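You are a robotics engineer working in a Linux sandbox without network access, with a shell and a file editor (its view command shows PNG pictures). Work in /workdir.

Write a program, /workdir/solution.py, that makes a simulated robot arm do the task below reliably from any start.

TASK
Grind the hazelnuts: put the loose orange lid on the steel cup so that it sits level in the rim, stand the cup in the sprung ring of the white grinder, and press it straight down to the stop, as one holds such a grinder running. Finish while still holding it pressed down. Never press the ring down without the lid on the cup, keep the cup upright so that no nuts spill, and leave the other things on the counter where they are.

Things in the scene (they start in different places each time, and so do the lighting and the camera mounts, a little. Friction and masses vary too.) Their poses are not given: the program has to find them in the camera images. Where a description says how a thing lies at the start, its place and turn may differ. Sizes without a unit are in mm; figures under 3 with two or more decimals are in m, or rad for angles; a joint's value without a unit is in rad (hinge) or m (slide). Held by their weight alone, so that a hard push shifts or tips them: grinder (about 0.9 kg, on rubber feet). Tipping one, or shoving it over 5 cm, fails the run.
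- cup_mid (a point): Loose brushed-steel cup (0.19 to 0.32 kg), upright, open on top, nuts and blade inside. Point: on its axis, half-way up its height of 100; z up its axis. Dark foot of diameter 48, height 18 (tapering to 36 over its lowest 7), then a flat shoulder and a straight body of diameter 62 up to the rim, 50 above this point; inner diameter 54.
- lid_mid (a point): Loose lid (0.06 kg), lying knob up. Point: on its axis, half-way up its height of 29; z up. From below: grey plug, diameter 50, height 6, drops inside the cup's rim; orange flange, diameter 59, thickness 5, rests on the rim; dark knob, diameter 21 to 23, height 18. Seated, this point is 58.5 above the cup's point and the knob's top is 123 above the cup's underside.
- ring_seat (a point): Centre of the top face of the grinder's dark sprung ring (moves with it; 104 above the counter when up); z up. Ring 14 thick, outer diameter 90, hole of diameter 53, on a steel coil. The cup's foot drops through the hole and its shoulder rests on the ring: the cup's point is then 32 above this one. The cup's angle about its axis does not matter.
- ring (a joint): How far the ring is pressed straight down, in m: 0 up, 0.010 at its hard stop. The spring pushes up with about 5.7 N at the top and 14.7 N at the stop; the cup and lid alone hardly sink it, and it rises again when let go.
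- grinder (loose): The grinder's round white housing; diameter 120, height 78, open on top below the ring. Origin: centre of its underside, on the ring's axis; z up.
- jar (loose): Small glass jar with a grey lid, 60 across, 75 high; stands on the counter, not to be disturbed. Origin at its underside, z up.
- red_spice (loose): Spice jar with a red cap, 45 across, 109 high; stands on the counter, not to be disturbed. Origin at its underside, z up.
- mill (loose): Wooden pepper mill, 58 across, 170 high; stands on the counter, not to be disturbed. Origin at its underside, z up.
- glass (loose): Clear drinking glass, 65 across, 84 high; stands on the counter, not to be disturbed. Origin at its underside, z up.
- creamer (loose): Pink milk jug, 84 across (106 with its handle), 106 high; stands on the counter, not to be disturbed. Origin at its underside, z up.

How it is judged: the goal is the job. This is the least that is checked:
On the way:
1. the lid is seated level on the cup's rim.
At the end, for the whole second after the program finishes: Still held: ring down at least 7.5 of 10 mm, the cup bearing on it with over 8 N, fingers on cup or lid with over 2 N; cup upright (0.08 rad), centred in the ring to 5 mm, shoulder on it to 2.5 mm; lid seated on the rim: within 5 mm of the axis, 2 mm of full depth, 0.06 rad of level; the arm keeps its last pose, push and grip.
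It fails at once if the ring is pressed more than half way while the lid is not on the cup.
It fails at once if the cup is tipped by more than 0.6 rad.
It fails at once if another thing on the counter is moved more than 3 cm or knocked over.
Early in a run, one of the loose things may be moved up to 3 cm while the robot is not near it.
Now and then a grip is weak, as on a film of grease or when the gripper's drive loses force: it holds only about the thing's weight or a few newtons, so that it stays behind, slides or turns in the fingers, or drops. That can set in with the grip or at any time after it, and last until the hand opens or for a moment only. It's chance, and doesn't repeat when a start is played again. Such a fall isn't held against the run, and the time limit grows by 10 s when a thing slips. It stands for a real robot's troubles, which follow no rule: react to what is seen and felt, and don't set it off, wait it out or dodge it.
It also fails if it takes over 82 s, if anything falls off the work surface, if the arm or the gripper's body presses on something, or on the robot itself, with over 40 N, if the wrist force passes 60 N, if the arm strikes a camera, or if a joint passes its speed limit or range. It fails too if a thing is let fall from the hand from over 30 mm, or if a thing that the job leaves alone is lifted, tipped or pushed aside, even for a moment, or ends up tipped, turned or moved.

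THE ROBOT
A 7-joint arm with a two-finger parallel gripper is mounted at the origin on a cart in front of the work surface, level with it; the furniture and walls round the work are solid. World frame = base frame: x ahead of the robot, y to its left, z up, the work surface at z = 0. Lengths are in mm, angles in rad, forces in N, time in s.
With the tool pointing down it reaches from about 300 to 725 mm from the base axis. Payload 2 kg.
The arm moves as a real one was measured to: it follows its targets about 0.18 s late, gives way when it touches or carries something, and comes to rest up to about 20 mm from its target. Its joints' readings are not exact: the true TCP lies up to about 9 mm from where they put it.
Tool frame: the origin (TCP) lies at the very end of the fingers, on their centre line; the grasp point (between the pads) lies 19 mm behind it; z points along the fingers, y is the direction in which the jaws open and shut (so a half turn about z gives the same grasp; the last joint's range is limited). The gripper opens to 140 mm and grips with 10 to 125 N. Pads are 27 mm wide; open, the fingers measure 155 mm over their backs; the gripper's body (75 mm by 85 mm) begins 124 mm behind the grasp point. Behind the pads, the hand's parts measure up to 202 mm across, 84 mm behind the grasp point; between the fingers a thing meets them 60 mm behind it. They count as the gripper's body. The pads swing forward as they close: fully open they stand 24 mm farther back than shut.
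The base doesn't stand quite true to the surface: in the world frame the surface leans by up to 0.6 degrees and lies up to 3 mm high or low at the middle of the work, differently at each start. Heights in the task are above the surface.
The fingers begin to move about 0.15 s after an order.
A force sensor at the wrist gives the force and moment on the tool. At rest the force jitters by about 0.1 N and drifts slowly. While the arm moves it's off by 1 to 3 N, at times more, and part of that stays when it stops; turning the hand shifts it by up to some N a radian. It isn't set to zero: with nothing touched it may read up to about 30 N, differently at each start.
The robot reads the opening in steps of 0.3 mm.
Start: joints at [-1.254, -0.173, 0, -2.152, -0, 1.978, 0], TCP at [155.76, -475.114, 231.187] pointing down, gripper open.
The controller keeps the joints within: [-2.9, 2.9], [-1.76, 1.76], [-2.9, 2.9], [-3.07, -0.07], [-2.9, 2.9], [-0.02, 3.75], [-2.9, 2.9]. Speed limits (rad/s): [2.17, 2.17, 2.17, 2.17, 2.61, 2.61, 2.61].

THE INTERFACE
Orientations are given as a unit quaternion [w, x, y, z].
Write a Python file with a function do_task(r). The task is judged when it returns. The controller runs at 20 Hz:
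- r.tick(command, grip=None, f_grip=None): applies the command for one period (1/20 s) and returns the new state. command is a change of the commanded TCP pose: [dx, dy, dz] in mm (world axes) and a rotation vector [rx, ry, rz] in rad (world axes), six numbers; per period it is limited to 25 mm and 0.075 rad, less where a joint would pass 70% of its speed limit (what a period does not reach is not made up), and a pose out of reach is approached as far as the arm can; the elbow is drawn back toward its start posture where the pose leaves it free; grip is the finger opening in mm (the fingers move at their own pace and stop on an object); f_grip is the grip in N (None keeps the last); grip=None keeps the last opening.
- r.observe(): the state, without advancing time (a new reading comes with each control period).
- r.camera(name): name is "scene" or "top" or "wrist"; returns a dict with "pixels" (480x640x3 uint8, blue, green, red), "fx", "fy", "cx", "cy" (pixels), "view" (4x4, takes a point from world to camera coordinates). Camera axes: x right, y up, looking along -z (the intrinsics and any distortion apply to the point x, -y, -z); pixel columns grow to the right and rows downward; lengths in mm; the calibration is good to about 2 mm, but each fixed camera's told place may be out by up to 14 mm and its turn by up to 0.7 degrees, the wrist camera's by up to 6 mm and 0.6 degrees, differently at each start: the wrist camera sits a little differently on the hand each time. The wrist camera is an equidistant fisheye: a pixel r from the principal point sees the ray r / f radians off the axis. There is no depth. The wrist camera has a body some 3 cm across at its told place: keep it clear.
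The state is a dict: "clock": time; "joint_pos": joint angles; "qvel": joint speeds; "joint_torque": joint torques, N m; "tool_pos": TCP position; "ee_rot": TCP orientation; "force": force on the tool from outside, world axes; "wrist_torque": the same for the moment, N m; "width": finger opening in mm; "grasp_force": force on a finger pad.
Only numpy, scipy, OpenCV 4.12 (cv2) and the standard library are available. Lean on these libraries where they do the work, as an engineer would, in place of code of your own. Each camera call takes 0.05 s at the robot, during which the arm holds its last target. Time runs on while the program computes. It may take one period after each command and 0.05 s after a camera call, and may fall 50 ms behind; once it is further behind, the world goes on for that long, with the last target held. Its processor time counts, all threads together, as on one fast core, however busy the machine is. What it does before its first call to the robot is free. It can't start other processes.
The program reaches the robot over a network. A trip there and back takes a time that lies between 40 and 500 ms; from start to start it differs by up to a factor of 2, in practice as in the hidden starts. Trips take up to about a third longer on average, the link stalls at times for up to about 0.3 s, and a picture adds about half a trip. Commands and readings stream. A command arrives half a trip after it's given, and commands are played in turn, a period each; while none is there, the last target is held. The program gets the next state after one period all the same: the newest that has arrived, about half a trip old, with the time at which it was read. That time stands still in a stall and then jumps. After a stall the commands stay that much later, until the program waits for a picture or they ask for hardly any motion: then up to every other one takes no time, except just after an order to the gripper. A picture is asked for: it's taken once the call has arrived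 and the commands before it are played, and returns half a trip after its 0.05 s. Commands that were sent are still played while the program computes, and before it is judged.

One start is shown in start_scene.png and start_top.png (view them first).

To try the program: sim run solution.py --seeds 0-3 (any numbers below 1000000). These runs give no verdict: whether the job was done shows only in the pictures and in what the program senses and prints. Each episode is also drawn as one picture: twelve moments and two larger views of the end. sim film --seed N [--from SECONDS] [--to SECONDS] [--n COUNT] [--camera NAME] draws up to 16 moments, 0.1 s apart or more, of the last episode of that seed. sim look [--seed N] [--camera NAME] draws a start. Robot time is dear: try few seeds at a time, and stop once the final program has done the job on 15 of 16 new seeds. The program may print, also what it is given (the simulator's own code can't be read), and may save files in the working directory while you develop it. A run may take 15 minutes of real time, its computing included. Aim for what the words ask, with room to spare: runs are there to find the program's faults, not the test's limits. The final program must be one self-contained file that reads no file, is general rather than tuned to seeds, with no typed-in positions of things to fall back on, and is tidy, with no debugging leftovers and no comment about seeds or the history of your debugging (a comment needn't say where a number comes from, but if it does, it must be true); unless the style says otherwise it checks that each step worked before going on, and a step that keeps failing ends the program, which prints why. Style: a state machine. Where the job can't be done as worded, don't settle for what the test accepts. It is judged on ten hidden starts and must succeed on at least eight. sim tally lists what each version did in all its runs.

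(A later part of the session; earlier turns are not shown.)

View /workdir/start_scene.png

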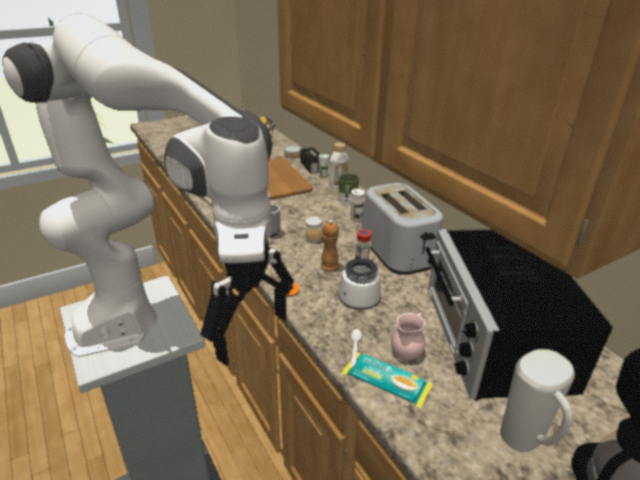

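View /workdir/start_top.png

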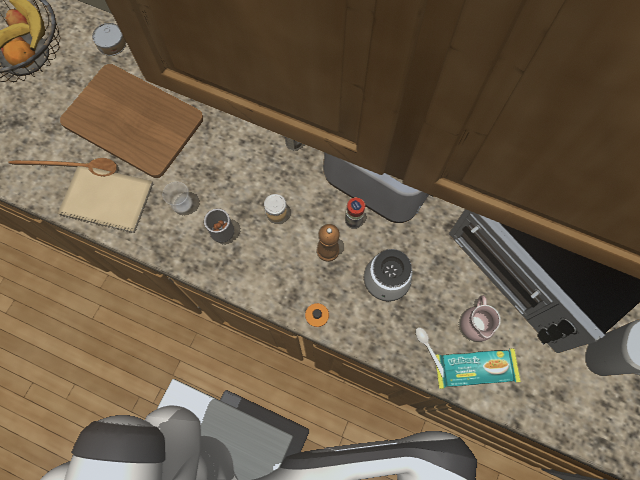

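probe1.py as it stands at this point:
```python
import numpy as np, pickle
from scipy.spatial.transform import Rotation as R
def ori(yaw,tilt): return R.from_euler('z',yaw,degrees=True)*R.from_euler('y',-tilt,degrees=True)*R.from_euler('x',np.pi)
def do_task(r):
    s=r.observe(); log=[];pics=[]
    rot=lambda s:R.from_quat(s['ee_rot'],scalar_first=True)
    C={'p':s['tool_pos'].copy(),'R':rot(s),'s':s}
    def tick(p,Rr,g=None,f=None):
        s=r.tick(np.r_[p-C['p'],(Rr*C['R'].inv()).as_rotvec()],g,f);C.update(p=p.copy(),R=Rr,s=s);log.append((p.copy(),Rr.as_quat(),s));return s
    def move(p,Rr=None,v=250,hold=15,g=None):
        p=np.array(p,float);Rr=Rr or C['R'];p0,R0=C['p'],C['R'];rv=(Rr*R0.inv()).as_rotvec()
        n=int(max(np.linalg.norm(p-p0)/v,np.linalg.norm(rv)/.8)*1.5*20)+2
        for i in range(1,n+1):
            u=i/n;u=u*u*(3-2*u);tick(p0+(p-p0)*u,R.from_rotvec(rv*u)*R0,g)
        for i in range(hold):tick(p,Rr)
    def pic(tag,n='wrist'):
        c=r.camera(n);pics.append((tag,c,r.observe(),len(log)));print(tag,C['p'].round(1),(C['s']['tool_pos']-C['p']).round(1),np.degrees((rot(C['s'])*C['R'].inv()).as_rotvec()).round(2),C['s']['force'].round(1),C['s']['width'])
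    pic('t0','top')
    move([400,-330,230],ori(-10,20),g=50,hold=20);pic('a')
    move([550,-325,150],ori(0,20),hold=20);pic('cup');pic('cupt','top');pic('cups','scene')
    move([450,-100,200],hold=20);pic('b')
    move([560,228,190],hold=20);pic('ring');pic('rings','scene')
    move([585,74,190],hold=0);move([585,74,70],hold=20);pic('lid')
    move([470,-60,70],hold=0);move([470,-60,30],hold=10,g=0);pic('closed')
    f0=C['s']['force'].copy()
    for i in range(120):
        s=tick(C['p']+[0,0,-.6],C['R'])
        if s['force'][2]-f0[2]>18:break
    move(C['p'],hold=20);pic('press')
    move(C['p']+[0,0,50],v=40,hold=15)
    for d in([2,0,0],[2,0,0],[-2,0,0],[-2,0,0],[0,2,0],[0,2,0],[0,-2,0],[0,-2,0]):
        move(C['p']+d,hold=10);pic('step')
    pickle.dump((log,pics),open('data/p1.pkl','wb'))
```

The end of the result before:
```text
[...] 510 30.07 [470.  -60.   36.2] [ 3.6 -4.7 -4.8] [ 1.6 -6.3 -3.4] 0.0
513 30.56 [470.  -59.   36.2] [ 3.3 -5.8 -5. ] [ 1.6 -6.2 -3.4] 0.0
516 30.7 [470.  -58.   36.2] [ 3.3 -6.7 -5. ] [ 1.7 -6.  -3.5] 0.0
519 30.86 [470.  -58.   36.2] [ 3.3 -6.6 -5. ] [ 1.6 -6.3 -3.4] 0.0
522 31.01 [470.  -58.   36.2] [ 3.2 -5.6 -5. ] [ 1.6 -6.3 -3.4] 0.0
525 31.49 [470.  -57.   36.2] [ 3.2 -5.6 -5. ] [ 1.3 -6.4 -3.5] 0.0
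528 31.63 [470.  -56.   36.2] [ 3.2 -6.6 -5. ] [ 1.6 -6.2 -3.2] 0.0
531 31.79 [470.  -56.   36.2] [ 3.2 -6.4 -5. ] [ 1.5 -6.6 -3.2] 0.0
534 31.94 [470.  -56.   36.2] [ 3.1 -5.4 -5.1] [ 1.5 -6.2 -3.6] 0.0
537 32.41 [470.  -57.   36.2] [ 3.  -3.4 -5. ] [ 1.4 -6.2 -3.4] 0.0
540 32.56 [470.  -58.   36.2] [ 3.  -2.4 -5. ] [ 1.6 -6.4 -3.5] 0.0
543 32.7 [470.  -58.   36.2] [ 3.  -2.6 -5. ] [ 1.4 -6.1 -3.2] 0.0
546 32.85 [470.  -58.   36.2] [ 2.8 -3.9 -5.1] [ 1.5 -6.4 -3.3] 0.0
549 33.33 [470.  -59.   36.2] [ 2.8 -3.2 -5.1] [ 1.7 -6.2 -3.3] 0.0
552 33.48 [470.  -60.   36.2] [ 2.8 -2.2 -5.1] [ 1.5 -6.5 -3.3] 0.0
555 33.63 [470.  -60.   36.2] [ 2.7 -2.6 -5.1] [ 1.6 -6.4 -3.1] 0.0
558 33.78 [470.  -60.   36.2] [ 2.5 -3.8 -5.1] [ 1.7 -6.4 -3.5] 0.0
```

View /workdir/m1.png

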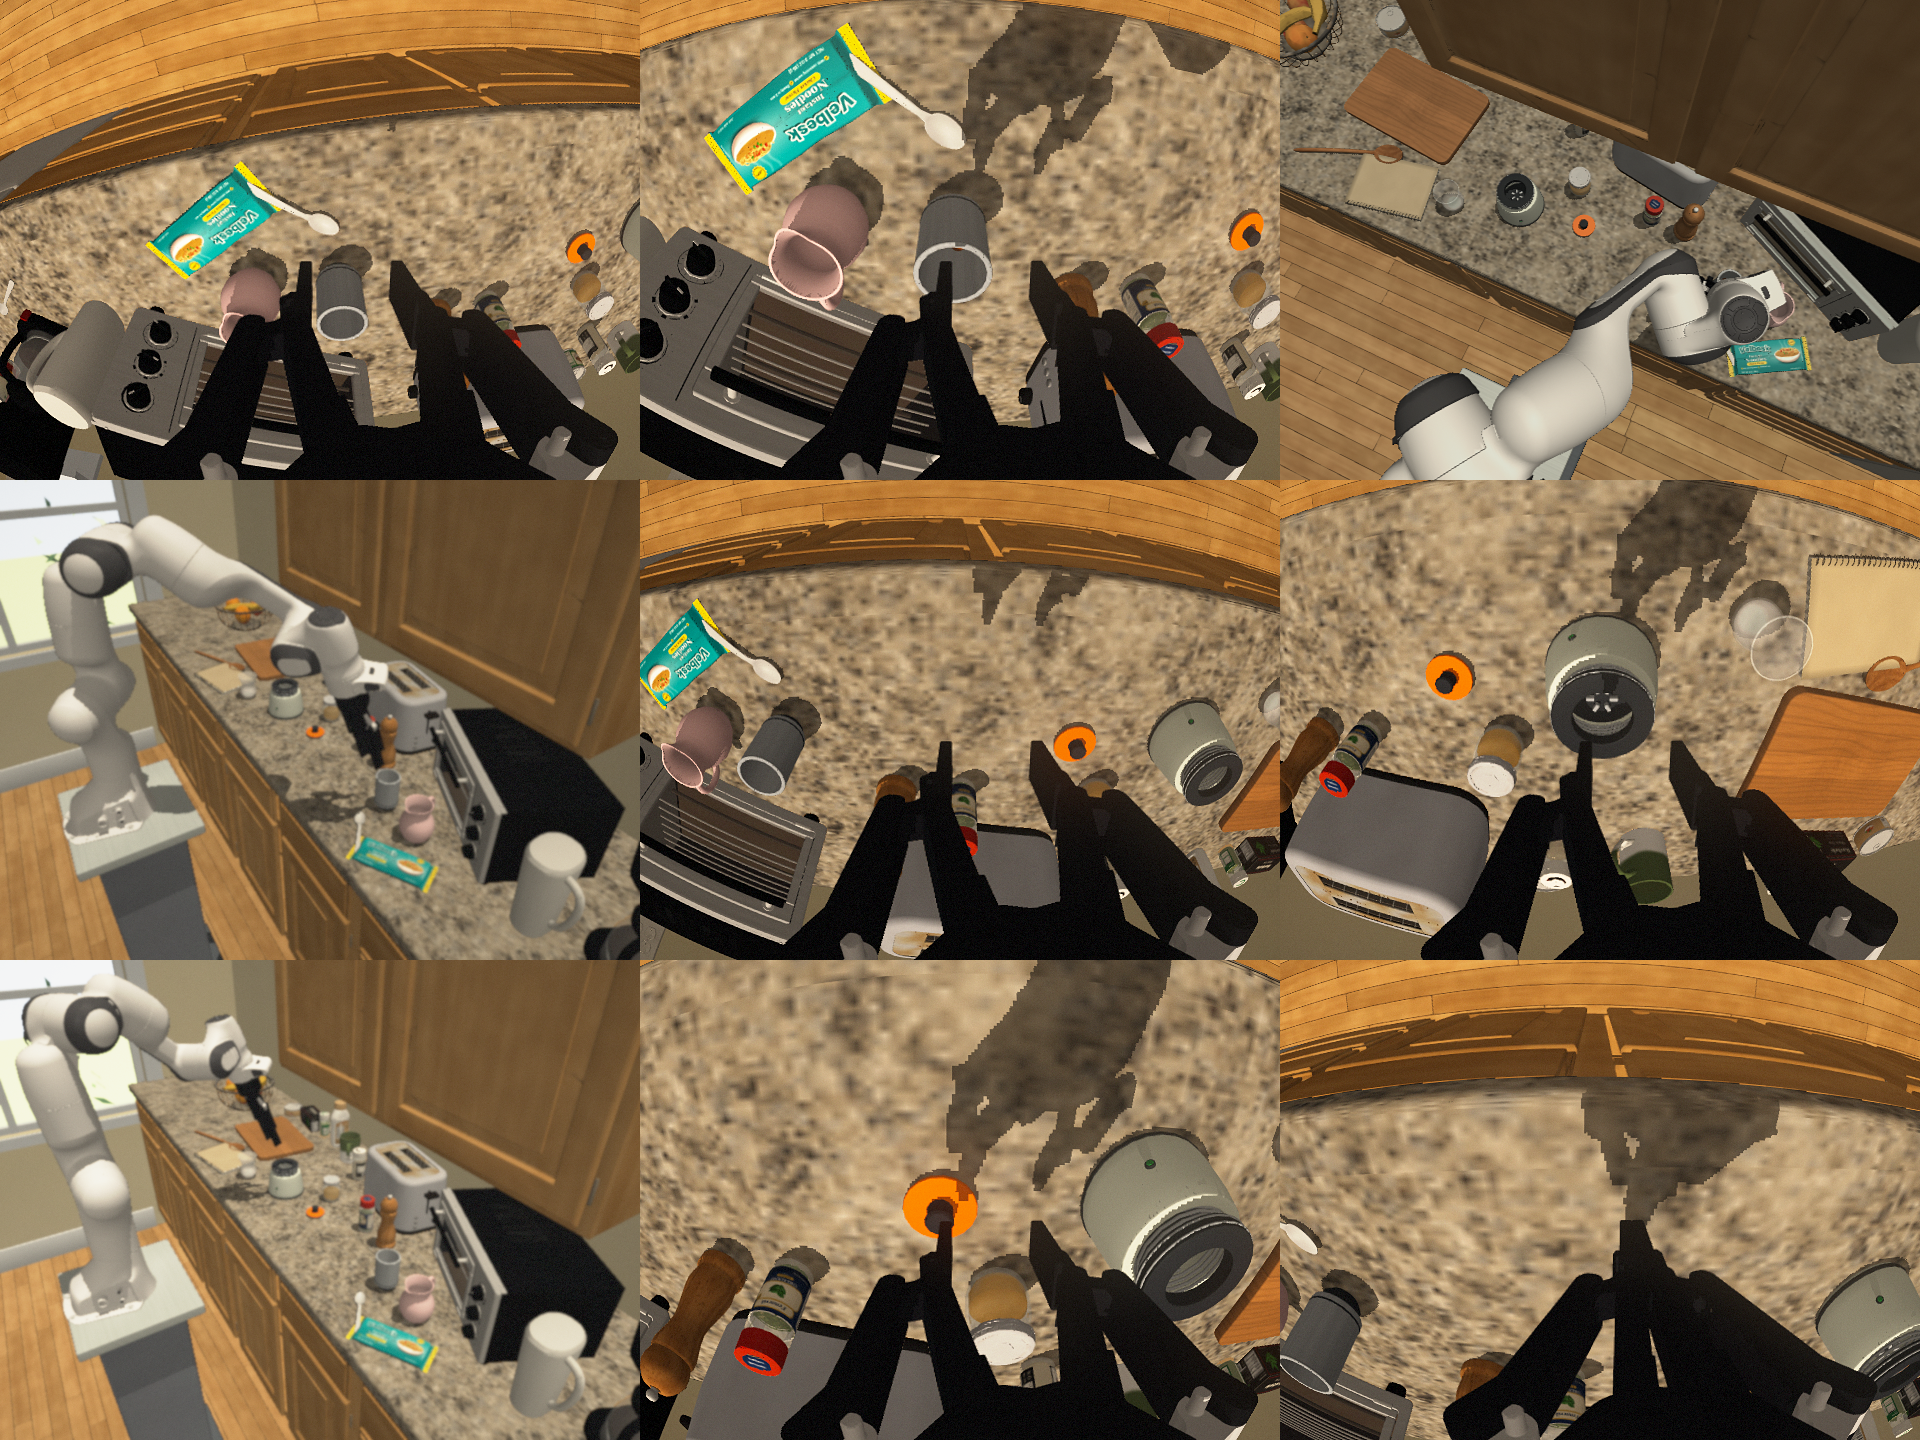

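```bash
cd /workdir; python3 -c "import matplotlib;print(matplotlib.__version__)"; cat > kin.py <<'E'
import numpy as np
from scipy.spatial.transform import Rotation as R
Q0=np.array([-1.254,-0.173,0,-2.152,0,1.978,0])
def fkJ(q):
    T=np.eye(4);F=[]
    for a,dd,al,th in zip([0,0,0,82.5,-82.5,0,88],[333,0,316,0,384,0,0],[0,-1,1,1,-1,1,1],q):
        ca,sa=(1,0) if al==0 else (0,al);c,s=np.cos(th),np.sin(th)
        T=T@np.array([[c,-s,0,a],[s*ca,c*ca,-sa,-sa*dd],[s*sa,c*sa,ca,ca*dd],[0,0,0,1]]);F.append(T)
    p=T[:3,3]+T[:3,2]*350.866
    J=np.array([np.r_[np.cross(f[:3,2],p-f[:3,3])/1000,f[:3,2]] for f in F]).T
    return p,T[:3,:3],J
def ik(q,p,Rm,k=0.05):
    for i in range(3):
        pp,Rr,J=fkJ(q);e=np.r_[(p-pp)/1000,R.from_matrix(Rm@Rr.T).as_rotvec()];Ji=np.linalg.pinv(J)
        q=q+Ji@e+(k*(np.eye(7)-Ji@J)@(Q0-q) if i==0 else 0)
    return q
E
cat > a3.py <<'E'
import pickle,numpy as np
from kin import *
np.set_printoptions(precision=1,suppress=True,linewidth=220)
log,pics=pickle.load(open('data/p1.pkl','rb'))
q=Q0.copy()
for i,(p,qq,s) in enumerate(log):
    q=ik(q,p,R.from_quat(qq).as_matrix())
    if i in(63,105,156,219,276) or i>312 and i%4==0:print(i,(s['joint_pos']*1000),((s['joint_pos']-q)*1000),s['joint_torque'])
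E
python3 a3.py
```

```text
63 [ -800.9  -367.5     9.  -2453.9   267.2  2333.1  -770.9] [ 26.5  10.8 -26.4  12.6 -35.1 -20.9  32.7] [  0.7 -19.9  -1.3  24.5   1.1   3.9  -0.3]
105 [ -643.7    75.6    37.5 -2191.1   313.5  2513.8  -831.7] [ 276.2   -9.  -283.    -7.2   14.7  -19.6   -4.5] [  0.3 -33.5   0.6  24.6   1.3   3.7  -0.3]
156 [ -415.9  -570.5   150.4 -2721.6   290.1  2477.   -480.6] [ 111.    27.9 -115.6   -2.2  -94.    33.7   57.8] [  0.8 -12.6  -3.2  24.1  -0.3   3.    0.3]
219 [  -27.6  -116.3   460.6 -2319.7  -153.5  2531.9   544.5] [ 511.9   46.  -508.9  -22.4 -129.1   10.1   81.7] [  0.8 -23.3  -2.4  25.   -0.2   3.    0.3]
276 [   51.     75.3    72.1 -2475.8  -165.1  2871.9   269.8] [ 573.3  -16.3 -558.2   -9.8  169.9   -2.3 -135.5] [  0.8 -30.8  -0.4  21.   -0.1   4.3   0.3]
316 [  143.3  -106.1  -253.1 -2853.9   240.7  3077.7  -347.2] [ 510.4  -16.2 -589.8  -33.2 -359.8    4.7  271.9] [  0.2 -20.4   0.1  17.9   0.9   4.1  -0.3]
320 [  143.3  -106.1  -253.1 -2853.8   241.   3077.7  -347.5] [ 514.   -25.7 -596.9  -35.1 -375.8   -3.4  285.4] [  0.2 -20.4   0.1  18.    0.9   4.2  -0.3]
324 [  143.9  -106.1  -253.2 -2853.8   256.5  3078.1  -360.9] [ 519.9  -35.4 -605.9  -37.4 -377.9  -10.9  287. ] [  1.  -19.8  -0.1  17.7   0.9   4.2  -0.3]
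328 [  155.7  -103.5  -258.8 -2853.8   288.7  3082.5  -386.5] [ 538.9  -42.6 -622.7  -39.9 -364.5  -14.4  277.5] [  0.8 -19.6  -0.1  17.7   0.8   4.2  -0.3]
332 [  174.7   -95.8  -268.5 -2853.7   325.7  3090.5  -414.6] [ 567.2  -44.7 -645.9  -42.6 -347.5  -14.1  266.5] [  0.7 -19.8  -0.2  17.8   0.8   4.2  -0.3]
336 [  195.3   -86.6  -279.3 -2851.9   368.8  3097.9  -447.9] [ 599.8  -45.4 -672.8  -43.9 -325.3  -14.5  251.1] [  0.8 -19.9  -0.2  17.7   0.8   4.1  -0.3]
340 [  216.5   -77.1  -289.8 -2848.    417.8  3103.9  -486. ] [ 635.7  -46.  -702.2  -43.3 -297.6  -16.2  231.6] [  0.8 -20.   -0.2  17.6   0.7   4.1  -0.3]
344 [  238.4   -66.6  -298.7 -2842.8   477.   3109.4  -532.2] [ 675.3  -45.7 -732.9  -41.5 -259.8  -18.6  204.2] [  0.7 -20.1  -0.2  17.4   0.7   4.1  -0.3]
348 [  257.8   -55.   -303.1 -2835.8   547.5  3114.1  -587.4] [ 715.7  -44.6 -762.4  -38.1 -210.4  -21.8  167.7] [  0.7 -20.3  -0.3  17.3   0.6   4.1  -0.3]
352 [  270.6   -44.4  -303.2 -2828.3   614.2  3117.   -640.9] [ 753.1  -44.6 -790.6  -34.1 -163.6  -27.3  132.2] [  0.6 -20.5   0.1  17.2   0.6   4.   -0.3]
356 [  280.4   -32.1  -303.2 -2818.    690.   3117.8  -705.3] [ 791.3  -43.3 -822.3  -27.4 -105.8  -35.1   84.7] [  0.7 -20.7   1.3  17.1   0.5   4.   -0.3]
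360 [  281.5   -20.7  -294.2 -2807.8   760.   3118.6  -764.1] [ 825.1  -43.1 -848.7  -20.3  -50.9  -43.4   40.6] [  0.2 -21.    1.4  16.9   0.4   3.9  -0.3]
364 [  280.7   -14.1  -276.9 -2802.2   833.5  3127.   -822.1] [ 861.9  -48.3 -871.   -17.4   12.1  -45.    -6.2] [ -0.4 -20.4   1.7  17.1   0.3   3.5  -0.3]
368 [  266.1   -11.1  -252.1 -2797.5   893.9  3131.4  -872.9] [ 890.9  -57.5 -890.1  -14.3   69.3  -51.4  -51.2] [ -0.2 -20.1   1.7  17.    0.2   3.4  -0.3]
372 [  241.     -8.4  -218.8 -2791.6   954.   3133.2  -924.8] [ 915.8  -67.5 -905.3   -8.4  137.8  -61.8 -106.7] [ -0.1 -19.7   1.8  17.    0.1   3.2  -0.3]
376 [  215.4    -6.   -185.7 -2786.3  1007.6  3135.7  -971.2] [ 947.   -78.4 -923.9   -0.4  219.3  -73.  -172.3] [ -0.1 -19.4   1.7  17.    0.1   3.1  -0.3]
380 [  189.8    -3.6  -153.1 -2781.1  1058.1  3138.6 -1015.2] [ 979.8  -89.3 -938.8   11.6  328.   -85.2 -260.3] [ -0.1 -19.    1.7  17.   -0.    2.9  -0.3]
384 [  165.8    -1.3  -122.7 -2776.2  1104.4  3141.6 -1055.7] [1001.8  -98.9 -935.7   27.3  468.8  -97.5 -374.3] [ -0.2 -18.7   1.7  17.   -0.1   2.8  -0.3]
388 [  140.8     1.2   -91.3 -2770.7  1152.8  3145.1 -1098.6] [ 994.3 -105.8 -896.9   44.3  634.2 -107.8 -508.5] [ -0.2 -18.3   1.6  17.   -0.1   2.6  -0.3]
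392 [  119.2     3.6   -64.1 -2765.5  1196.4  3148.5 -1137.3] [ 994.6 -101.3 -867.1   59.3  787.1 -107.  -634.2] [ -0.3 -17.9   1.6  17.   -0.2   2.5  -0.3]
396 [   99.1     5.5   -39.4 -2761.3  1230.8  3151.6 -1169. ] [ 984.7  -97.3 -829.9   70.4  920.1 -105.6 -743.4] [ -0.3 -17.8   1.5  17.   -0.3   2.4  -0.3]
400 [   85.7     5.7   -25.4 -2761.1  1232.2  3152.4 -1170.4] [ 973.6  -95.3 -797.6   75.  1007.6 -105.8 -812.2] [ -0.3 -17.8   1.5  17.   -0.3   2.4  -0.3]
404 [   74.      5.8   -13.6 -2761.1  1232.2  3152.5 -1170.4] [ 959.3  -93.9 -765.5   77.7 1081.4 -106.3 -869.7] [ -0.3 -17.8   1.5  17.   -0.4   2.4  -0.3]
408 [   63.4     5.8    -3.  -2761.1  1232.2  3152.7 -1170.4] [ 943.7  -92.7 -734.5   79.2 1144.  -106.4 -918.3] [ -0.3 -17.8   1.5  17.   -0.5   2.4  -0.3]
412 [   39.3     5.8    21.1 -2761.1  1232.2  3153.  -1170.4] [ 922.9  -90.7 -700.    80.  1199.3 -104.9 -961.3] [ -0.3 -17.9   1.5  16.9  -0.7   2.4  -0.2]
416 [   38.2     5.8    22.2 -2761.1  1232.2  3153.  -1170.4] [  995.6   -81.7  -756.6    81.5  1265.5   -95.2 -1013. ] [ -0.4 -17.9   1.6  16.9  -0.7   2.5  -0.2]
420 [   35.9     5.8    24.6 -2761.1  1232.2  3153.  -1170.4] [ 1181.2   -69.7  -923.     82.7  1344.6   -77.3 -1074.4] [ -0.4 -18.4   1.4  16.9  -2.1   2.5   0.2]
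424 [   33.2     4.3    24.6 -2766.9  1187.6  3153.3 -1134.7] [ 1517.6   -64.4 -1241.1    76.8  1387.3   -52.9 -1105.5] [ -0.3 -19.4   0.4  17.   -2.3   2.6   0.4]
428 [   29.1    -0.5    19.5 -2781.5  1076.2  3153.3 -1035.2] [ 1889.9   -79.9 -1586.     56.6  1431.2   -21.5 -1123.3] [ -0.2 -20.7  -0.3  17.2  -2.    2.7   0.3]
432 [   29.     -5.9     5.4 -2797.5   942.1  3153.2  -917. ] [ 2091.   -120.  -1756.1    25.1  1504.8    20.9 -1160.8] [ -0.5 -22.1  -0.8  17.4  -1.8   2.9   0.3]
436 [   26.    -11.3   -15.1 -2812.1   767.1  3152.2  -767.5] [ 2162.2  -174.2 -1820.6    -6.9  1493.3    70.1 -1132.1] [ -1.2 -23.8  -0.8  16.5  -1.2   2.8   0.3]
440 [    2.7   -14.6   -18.3 -2812.1   628.6  3149.   -654.1] [ 2163.7  -229.5 -1831.1   -21.2  1469.3   117.8 -1100.9] [ -1.  -24.7  -0.3  16.   -1.    2.6   0.3]
444 [  -27.5   -33.3   -18.3 -2813.1   523.8  3127.9  -573.9] [ 2137.   -293.9 -1825.3   -32.8  1442.6   140.4 -1075.3] [ -0.7 -24.2   1.   15.9  -1.    2.6   0.3]
448 [  -49.7   -57.3   -14.4 -2818.4   464.5  3108.3  -529.3] [ 2105.6  -349.2 -1807.    -45.6  1435.    149.9 -1066.4] [ -0.6 -23.4   1.2  16.4  -1.    2.7   0.3]
452 [  -64.7   -77.7    -7.4 -2824.2   429.2  3094.1  -500.4] [ 2074.8  -385.7 -1780.4   -56.5  1433.2   149.4 -1061.2] [ -0.7 -22.9   1.1  16.7  -1.    2.7   0.3]
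456 [  -68.3   -86.9    -6.4 -2827.4   416.1  3088.8  -489.3] [ 2060.3  -406.5 -1766.1   -63.1  1443.1   153.9 -1066.4] [ -0.8 -22.7   0.9  16.8  -1.    2.7   0.3]
460 [  -68.3   -88.3    -6.3 -2828.8   412.2  3088.5  -485.5] [ 2053.   -416.3 -1757.2   -66.9  1455.1   160.9 -1073.7] [ -0.6 -22.9   0.6  16.9  -1.    2.7   0.3]
464 [  -68.3   -88.3    -6.3 -2829.1   409.2  3088.5  -482.8] [ 2048.1  -422.4 -1751.2   -68.9  1463.2   166.1 -1078.7] [ -0.5 -22.8   0.3  16.8  -1.    2.7   0.3]
468 [  -68.3   -88.3    -6.3 -2829.2   406.5  3088.5  -480.4] [ 2031.8  -421.7 -1738.    -74.9  1458.7   167.2 -1076.4] [ -0.4 -22.9   0.1  16.8  -1.    2.7   0.3]
472 [  -68.3   -88.3    -6.3 -2829.2   402.3  3088.5  -476.5] [ 2030.8  -423.1 -1736.8   -75.3  1456.9   168.4 -1074.2] [ -0.3 -22.7  -0.1  17.3  -1.    2.8   0.3]
476 [  -68.3   -88.3    -6.3 -2829.3   398.6  3088.5  -473.1] [ 2030.1  -424.  -1735.9   -75.6  1455.    169.2 -1072. ] [ -0.2 -22.7  -0.4  17.2  -1.    2.8   0.3]
480 [  -68.3   -88.3    -6.8 -2829.3   393.8  3088.5  -468.9] [ 2016.4  -419.8 -1726.4   -80.5  1441.9   167.3 -1063.5] [  0.  -22.7  -0.7  17.2  -1.    2.8   0.3]
484 [  -68.3   -88.3    -7.1 -2829.3   391.4  3088.5  -467. ] [ 2017.3  -418.5 -1727.8   -80.2  1437.3   166.2 -1060.1] [  0.1 -22.6  -0.7  17.7  -1.    2.8   0.3]
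488 [  -68.3   -88.3    -8.8 -2829.3   387.4  3088.5  -464.5] [ 2017.9  -417.7 -1730.2   -80.   1431.8   165.5 -1056.5] [  0.4 -22.6  -0.7  17.6  -1.    2.8   0.3]
492 [  -68.3   -88.3   -12.8 -2829.3   382.1  3088.5  -462.3] [ 2031.5  -422.  -1744.1   -75.1  1434.9   167.5 -1058.8] [  0.7 -22.6  -0.7  17.6  -1.    2.8   0.3]
496 [  -67.8   -88.3   -13.8 -2829.3   382.1  3088.5  -462.3] [ 2031.1  -423.3 -1744.    -75.4  1437.2   168.6 -1060.3] [  0.8 -22.7  -0.7  17.2  -1.    2.8   0.3]
500 [  -65.3   -88.3   -17.4 -2829.3   380.9  3088.5  -462.2] [ 2033.   -424.2 -1746.8   -75.7  1437.5   169.4 -1061.3] [  0.8 -22.7  -0.6  17.2  -1.    2.8   0.3]
504 [  -59.6   -88.3   -23.7 -2829.3   377.1  3088.5  -459.5] [ 2051.1  -429.9 -1761.7   -71.1  1444.2   172.5 -1064.4] [  0.7 -22.7  -0.7  17.1  -1.    2.8   0.3]
508 [  -58.7   -88.3   -25.1 -2829.5   377.1  3088.5  -459.5] [ 2050.5  -432.  -1761.2   -71.9  1447.8   174.4 -1066.9] [  0.8 -22.9  -0.7  16.8  -1.    2.8   0.3]
512 [  -56.2   -88.3   -28.4 -2830.4   375.8  3088.5  -459.2] [ 2051.9  -433.6 -1763.1   -73.1  1449.1   175.7 -1068.3] [  0.8 -22.9  -0.6  16.9  -0.9   2.8   0.3]
516 [  -51.4   -88.3   -33.8 -2830.6   372.4  3088.5  -456.7] [ 2054.6  -433.  -1771.5   -72.8  1448.7   176.2 -1073.6] [  0.8 -22.9  -0.6  16.8  -0.9   2.8   0.3]
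520 [  -51.    -88.5   -33.9 -2830.9   368.4  3088.5  -452.2] [ 2053.9  -434.7 -1770.1   -73.5  1447.3   177.6 -1071. ] [  0.8 -22.9  -0.2  16.8  -0.9   2.8   0.3]
524 [  -48.9   -89.1   -33.9 -2831.8   363.7  3088.5  -445.6] [ 2055.1  -436.5 -1769.1   -74.7  1444.5   178.5 -1065.7] [  0.7 -22.9  -0.5  16.8  -0.9   2.8   0.3]
528 [  -46.8   -89.5   -35.7 -2832.1   360.7  3088.5  -442.4] [ 2055.3  -435.9 -1773.9   -74.5  1444.    178.9 -1070. ] [  0.8 -22.8  -0.6  16.8  -0.9   2.9   0.3]
532 [  -46.4   -89.6   -35.7 -2832.5   356.3  3088.5  -437.5] [ 2054.7  -437.5 -1772.7   -75.2  1442.    180.1 -1066.7] [  0.8 -22.8  -0.2  16.8  -0.9   2.9   0.3]
536 [  -44.5   -90.2   -35.7 -2833.3   352.   3088.5  -431.3] [ 2055.9  -439.1 -1771.9   -76.2  1439.3   180.9 -1061.6] [  0.7 -22.8  -0.5  16.8  -0.9   2.9   0.3]
540 [  -42.9   -90.5   -36.8 -2833.7   349.2  3088.5  -428.4] [ 2058.4  -441.8 -1768.7   -77.5  1436.5   181.9 -1052.8] [  0.8 -22.8  -0.6  16.8  -0.9   2.9   0.3]
544 [  -41.3   -90.5   -39.7 -2833.6   349.2  3088.5  -428.4] [ 2060.3  -441.4 -1772.    -77.4  1435.8   181.6 -1052.4] [  0.7 -22.8  -0.7  16.9  -0.8   2.9   0.2]
548 [  -38.1   -90.5   -46.1 -2833.6   349.2  3088.5  -428.4] [ 2063.6  -441.1 -1778.7   -77.4  1435.4   181.3 -1052.1] [  0.8 -22.8  -0.5  16.9  -0.9   2.9   0.2]
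552 [  -33.8   -90.5   -50.6 -2833.6   348.5  3088.5  -428.4] [ 2069.5  -442.6 -1779.6   -78.1  1433.1   181.6 -1045.3] [  0.8 -22.8  -0.6  16.9  -0.9   2.9   0.2]
556 [  -31.9   -90.5   -54.2 -2833.6   348.4  3088.5  -428.4] [ 2072.   -441.6 -1784.    -77.9  1431.4   180.7 -1044.1] [  0.7 -22.8  -0.6  17.   -0.8   2.9   0.1]
560 [  -29.2   -90.5   -59.8 -2833.6   348.4  3088.5  -428.4] [ 2075.2  -440.9 -1790.2   -77.7  1430.3   180.1 -1043.4] [  0.8 -22.8  -0.5  17.   -0.9   2.9   0.1]
Traceback (most recent call last):
  File "<string>", line 1, in <module>
    import matplotlib;print(matplotlib.__version__)
    ^^^^^^^^^^^^^^^^^
ModuleNotFoundError: No module named 'matplotlib'
```

```bash
cd /workdir; python3 - <<'E'
s=open('probe1.py').read()
head=s.split("    pic('t0','top')")[0]
open('probe2.py','w').write(head+'''
    pic('t0','top');pic('s0','scene')
    move([420,-250,240],ori(-10,8),g=30,hold=0)
    move([530,-50,200],ori(0,8),hold=20)
    P,R0=C['p'].copy(),C['R']
    def off(v): tick(P+v[:3],R.from_rotvec(v[3:])*R0)
    for ax,amp in((0,14),(1,12),(2,14),(3,.035),(4,.035),(5,.05)):
        for u in np.interp(np.arange(64),[0,14,42,56,64],[0,1,-1,0,0]):
            v=np.zeros(6);v[ax]=amp*u;off(v)
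    for v in([10,0,0],[0,10,0],[0,0,-12],[0,0,0]):
        for i in range(14):off(np.r_[v,0,0,0.])
    for v in([4,0,0],[0,3,0],[-3,0,-3]):
        for i in range(28):
            w=2*np.pi*i/4;a=6*(i<22)
            off(np.r_[np.array(v)+a*np.array([np.sin(w),0,np.cos(w)]),0,0,0.])
    for i in range(50):off(np.r_[0,0,-i*.8,0,0,0.])
    for i in range(12):tick(C['p'],C['R'])
    pic('end')
    pickle.dump((log,pics),open('data/p2.pkl','wb'))
''')
E
sim run probe2.py --seeds 4; cat > plot.py <<'E'
import numpy as np,cv2
def plot(rows,fn='o.png',W=1800,H=170,t=None):
    out=[]
    for name,ys in rows:
        im=np.full((H,W,3),255,np.uint8);lo=min(np.nanmin(y) for y in ys);hi=max(np.nanmax(y) for y in ys)+1e-9
        n=len(ys[0])
        for k in range(0,n,20):cv2.line(im,(int(k*W/n),0),(int(k*W/n),H),(225,225,225) if k%100 else (170,170,170))
        if lo<0<hi:y0=int(H-5-(0-lo)/(hi-lo)*(H-10));cv2.line(im,(0,y0),(W,y0),(170,170,170))
        for y,c in zip(ys,[(0,0,255),(0,140,0),(255,0,0),(0,0,0)]):
            cv2.polylines(im,[np.c_[np.arange(len(y))*W/n,H-5-(np.array(y)-lo)/(hi-lo)*(H-10)].astype(np.int32)],False,c,1,cv2.LINE_AA)
        cv2.putText(im,f'{name} [{lo:.2f},{hi:.2f}]',(5,15),0,.5,(0,0,0));im[-1]=0;out.append(im)
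    cv2.imwrite(fn,np.vstack(out))
E
cat > a4.py <<'E'
import pickle,numpy as np
from kin import *;from plot import plot
log,pics=pickle.load(open('data/p2.pkl','rb'));log=log[85:]
P=np.array([l[0] for l in log]);X=np.array([l[2]['tool_pos'] for l in log])
R0=R.from_quat(log[0][1]);RC=np.array([(R.from_quat(l[1])*R0.inv()).as_rotvec() for l in log]);RX=np.array([(R.from_quat(l[2]['ee_rot'],scalar_first=True)*R0.inv()).as_rotvec() for l in log])
plot([(f'p{k}',[P[:,k],X[:,k]]) for k in range(3)]+[(f'r{k}',[RC[:,k],RX[:,k]]) for k in range(3)]+[('F',list(np.array([l[2]['force']-log[0][2]['force'] for l in log]).T))])
Q=np.array([l[2]['joint_pos'] for l in log]);T=np.array([l[2]['joint_torque'] for l in log])
plot([(f'q{k+1}*40,tau',[(Q[:,k]-Q[0,k])*40,T[:,k]-np.median(T[:,k])]) for k in range(7)],'m1.png')
print(Q[0],np.diff([l[2]['clock'] for l in log]).round(2)[:200])
E
python3 a4.py
```

View /workdir/o.png

View /workdir/m1.png

```text
seed 4: ran (35.98 s)
  peaks (forces smoothed over 0.04 s; joint_speed as a share of its limit): {'wrist_N': 1.09, 'joint_speed': 0.16}
  printed:
    t0 [ 155.3 -473.8  230. ] [0. 0. 0.] [0. 0. 0.] [-11.   -0.9  -3.4] 139.965
    s0 [ 155.3 -473.8  230. ] [0. 0. 0.] [0. 0. 0.] [-11.   -0.9  -3.4] 139.965
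    end [530.  -50.  160.8] [-5.2 -0.7  0.1] [-0.48  1.02 -0.38] [-9.3 -1.6 -3.2] 30.099999999999998
seed 4 drawn, picture: /workdir/pics/film_3_4.png
1 run
[-0.42168504 -0.20643715  0.30367653 -2.30037423  0.11091462  2.22574133
 -0.18831508] [0.05 0.05 0.04 0.06 0.05 0.05 0.05 0.05 0.04 0.06 0.04 0.06 0.03 0.07
 0.04 0.06 0.05 0.05 0.05 0.05 0.04 0.06 0.05 0.04 0.06 0.05 0.05 0.05
 0.04 0.06 0.05 0.05 0.05 0.05 0.04 0.04 0.07 0.05 0.04 0.06 0.05 0.05
 0.04 0.06 0.05 0.05 0.04 0.06 0.05 0.05 0.04 0.06 0.05 0.04 0.06 0.05
 0.04 0.05 0.06 0.05 0.05 0.05 0.05 0.05 0.05 0.05 0.04 0.05 0.05 0.06
 0.04 0.06 0.04 0.06 0.05 0.05 0.05 0.05 0.04 0.06 0.04 0.06 0.04 0.05
 0.06 0.05 0.05 0.05 0.05 0.05 0.05 0.04 0.06 0.04 0.06 0.05 0.03 0.05
 0.07 0.03 0.07 0.05 0.05 0.05 0.04 0.05 0.06 0.05 0.05 0.05 0.05 0.05
 0.04 0.05 0.06 0.05 0.04 0.06 0.04 0.06 0.04 0.05 0.04 0.07 0.05 0.04
 0.06 0.05 0.04 0.06 0.04 0.06 0.05 0.05 0.05 0.04 0.06 0.04 0.06 0.05
 0.04 0.06 0.05 0.04 0.05 0.06 0.05 0.05 0.05 0.05 0.04 0.06 0.05 0.05
 0.04 0.06 0.04 0.05 0.06 0.05 0.05 0.04 0.06 0.05 0.05 0.04 0.06 0.05
 0.04 0.05 0.05 0.06 0.05 0.05 0.04 0.06 0.05 0.04 0.06 0.05 0.04 0.06
 0.05 0.04 0.06 0.04 0.05 0.04 0.07 0.05 0.05 0.04 0.05 0.06 0.05 0.04
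 0.05 0.06 0.04 0.06]
```

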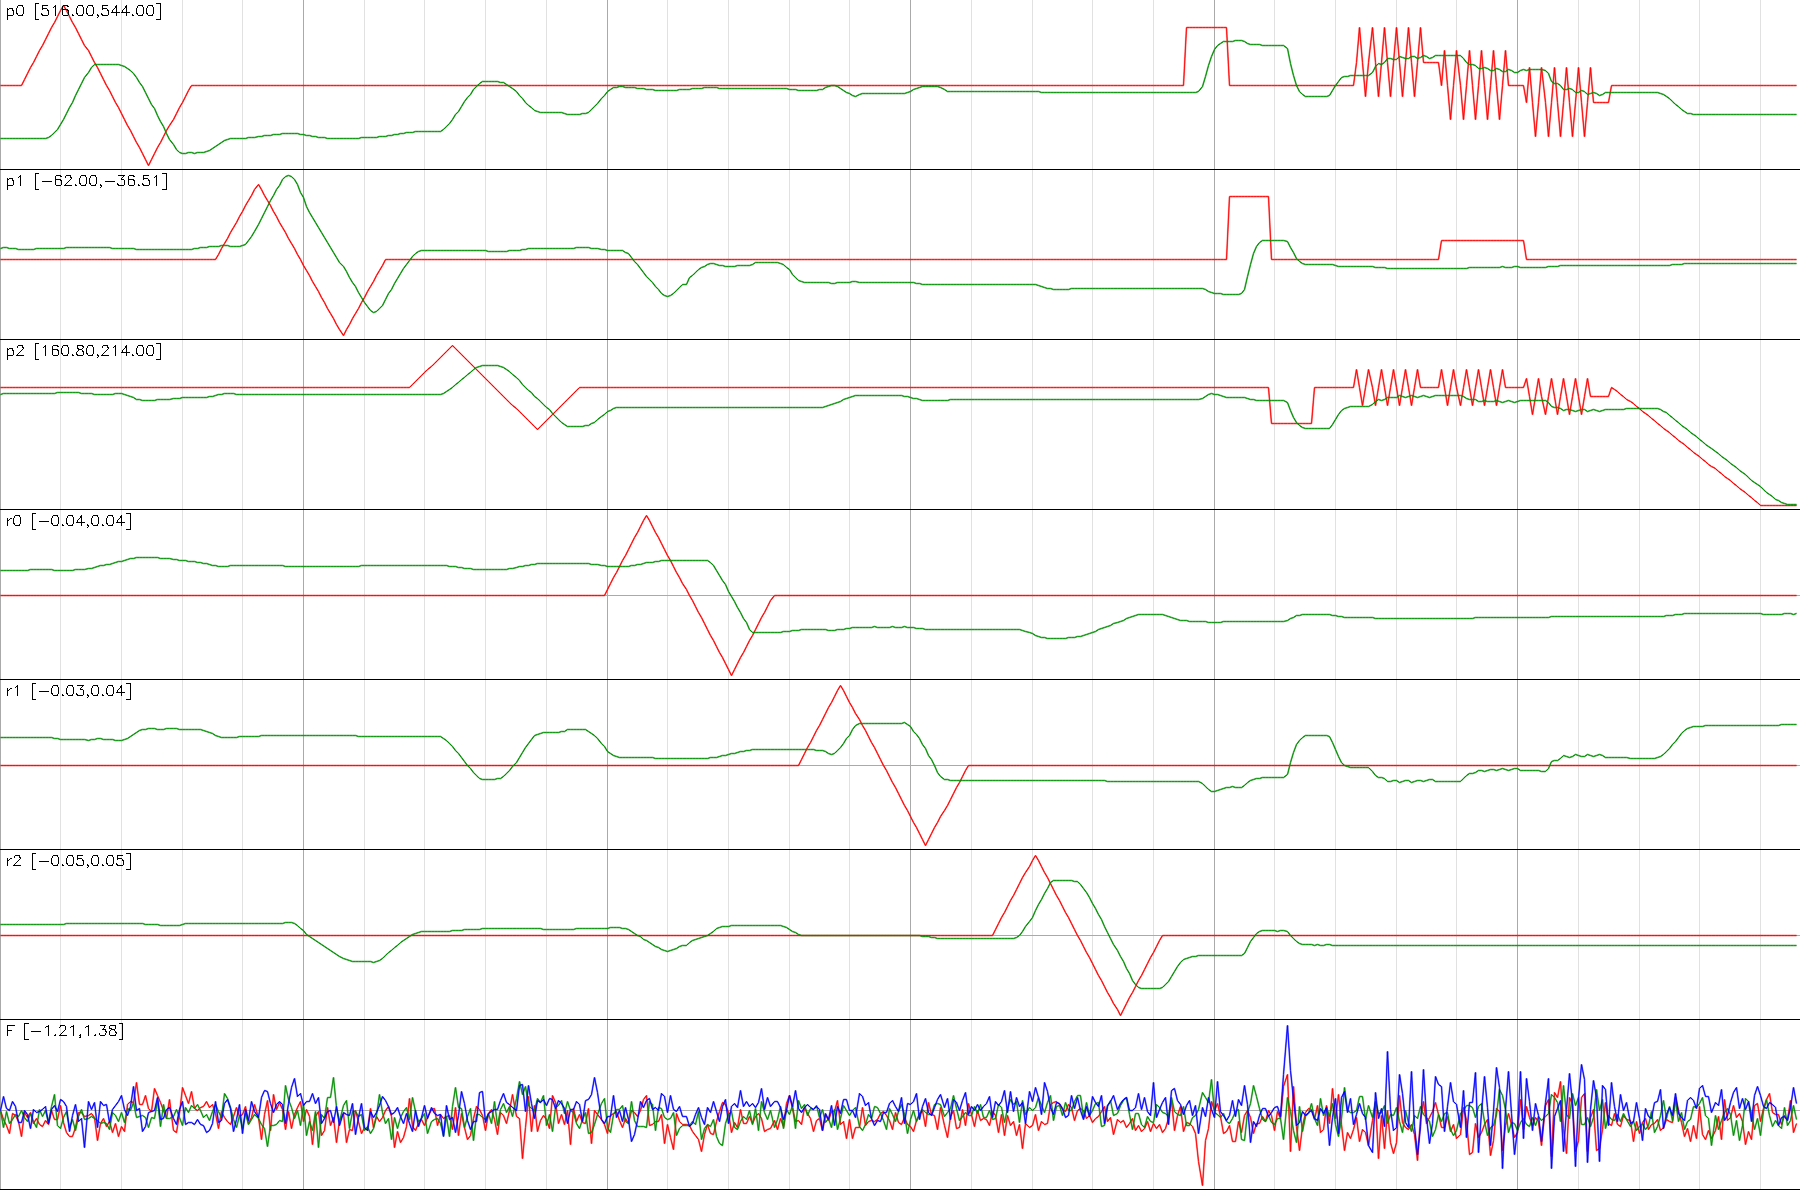

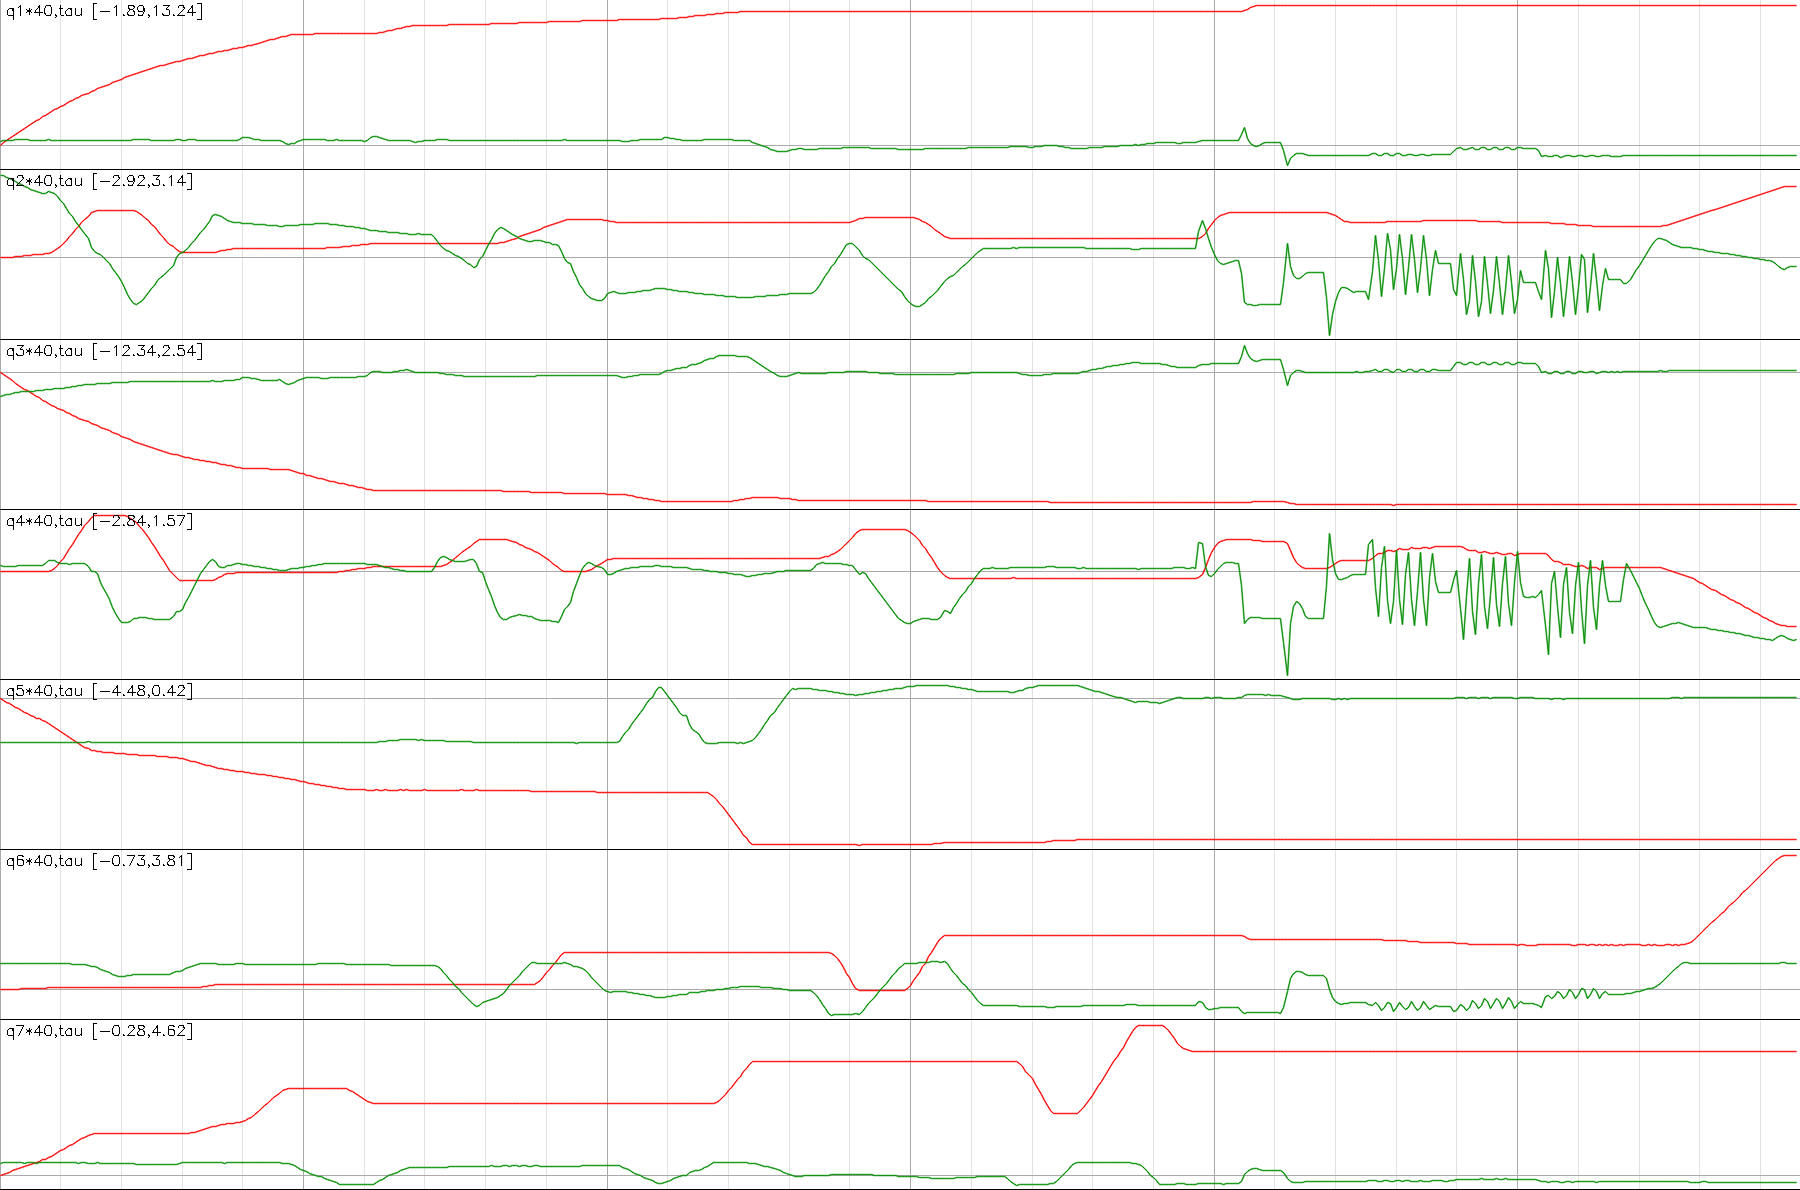

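```bash
cd /workdir; cat > fit.py <<'E'
import pickle,numpy as np
from kin import *;from plot import plot
from scipy.optimize import least_squares
np.set_printoptions(precision=3,suppress=True,linewidth=200)
log,pics=pickle.load(open('data/p2.pkl','rb'))
def frames(q):
    T=np.eye(4);F=[]
    for a,dd,al,th in zip([0,0,0,.0825,-.0825,0,.088],[.333,0,.316,0,.384,0,0],[0,-1,1,1,-1,1,1],q):
        ca,sa=(1,0) if al==0 else (0,al);c,s=np.cos(th),np.sin(th)
        T=T@np.array([[c,-s,0,a],[s*ca,c*ca,-sa,-sa*dd],[s*sa,c*sa,ca,ca*dd],[0,0,0,1]]);F.append(T)
    return F
def Yg(q):
    F=frames(q);Y=np.zeros((7,28))
    for l in range(7):
        for j in range(l+1):
            z=F[j][:3,2];Y[j,4*l]=np.cross(z,F[l][:3,3]-F[j][:3,3])[2]
            for k in range(3):Y[j,4*l+1+k]=np.cross(z,F[l][:3,k])[2]
    return Y*9.81
def Jat(q,L):
    F=frames(q);p=F[6][:3,3]+F[6][:3,2]*L
    return np.array([np.r_[np.cross(f[:3,2],p-f[:3,3]),f[:3,2]] for f in F]).T
Q=np.array([l[2]['joint_pos'] for l in log]);V=np.array([l[2]['qvel'] for l in log]);T=np.array([l[2]['joint_torque'] for l in log]);t=np.array([l[2]['clock'] for l in log])
Y=np.array([Yg(q) for q in Q]);ti=np.arange(len(t))*.05+np.median(t-np.arange(len(t))*.05)
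if __name__=='__main__':
  best=None
  for kn in(.012,.015,.02):
    q=Q0.copy();QD=[]
    for p,qq,s in log:q=ik(q,p,R.from_quat(qq).as_matrix(),kn);QD.append(q)
    QD=np.array(QD)
    for L in(.107,.2,.35):
      J=np.array([Jat(q,L) for q in Q])
      for d in(.15,.2,.25,.3):
        E=np.array([np.interp(t-d,ti,QD[:,k]) for k in range(7)]).T-Q
        def reg(E):
            a=E[:,:,None]*np.eye(7);JE=np.einsum('nij,nj->ni',J,E)
            return np.concatenate([a,np.einsum('nij,ni->nj',J[:,:3],JE[:,:3])[...,None],np.einsum('nij,ni->nj',J[:,3:],JE[:,3:])[...,None]],2)
        A=np.concatenate([reg(E),reg(-V),Y],2)[10:].reshape(-1,46);b=T[10:].ravel()
        x=np.linalg.lstsq(A,b,rcond=1e-6)[0];res=(A@x-b).reshape(-1,7);print(kn,L,d,res.std().round(3))
        if best is None or res.std()<best[0]:best=(res.std(),x,res,(kn,L,d))
  print(best[3],best[1][:9],best[1][9:18],best[2].std(0))
  tau=T-Y@best[1][18:]
  for k in range(7):print(k,[np.median(tau[m,k]).round(2) if m.any() else None for m in((V[:,k]>.015)&(V[:,k]<.08),(V[:,k]<-.015)&(V[:,k]>-.08))])
E
python3 fit.py | sort -k4 -n | head -24
```

```text
(0.012, 0.107, 0.25) [ -0.292  24.78   -1.423  26.301   2.55   21.644  -1.637 199.597   8.162] [ -5.076   1.415 -10.3    -0.973 -10.463   1.749  -2.014  21.935   1.15 ] [0.474 0.333 0.414 0.373 0.267 0.183 0.263]
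0 [np.float64(0.77), None]
1 [np.float64(-1.77), np.float64(-3.44)]
2 [np.float64(0.53), np.float64(-1.22)]
3 [np.float64(2.35), np.float64(0.93)]
4 [np.float64(0.93), np.float64(-0.1)]
5 [np.float64(0.89), np.float64(-0.51)]
6 [np.float64(0.61), np.float64(-0.11)]
0.012 0.107 0.2 0.343
0.012 0.107 0.25 0.343
0.015 0.107 0.2 0.343
0.015 0.107 0.25 0.343
0.02 0.107 0.2 0.343
0.02 0.107 0.25 0.343
0.012 0.2 0.2 0.35
0.015 0.2 0.2 0.35
0.02 0.2 0.2 0.35
0.012 0.2 0.25 0.351
0.015 0.2 0.25 0.351
0.02 0.2 0.25 0.351
0.015 0.35 0.2 0.373
0.02 0.35 0.2 0.373
0.012 0.35 0.2 0.374
0.012 0.35 0.25 0.375
```

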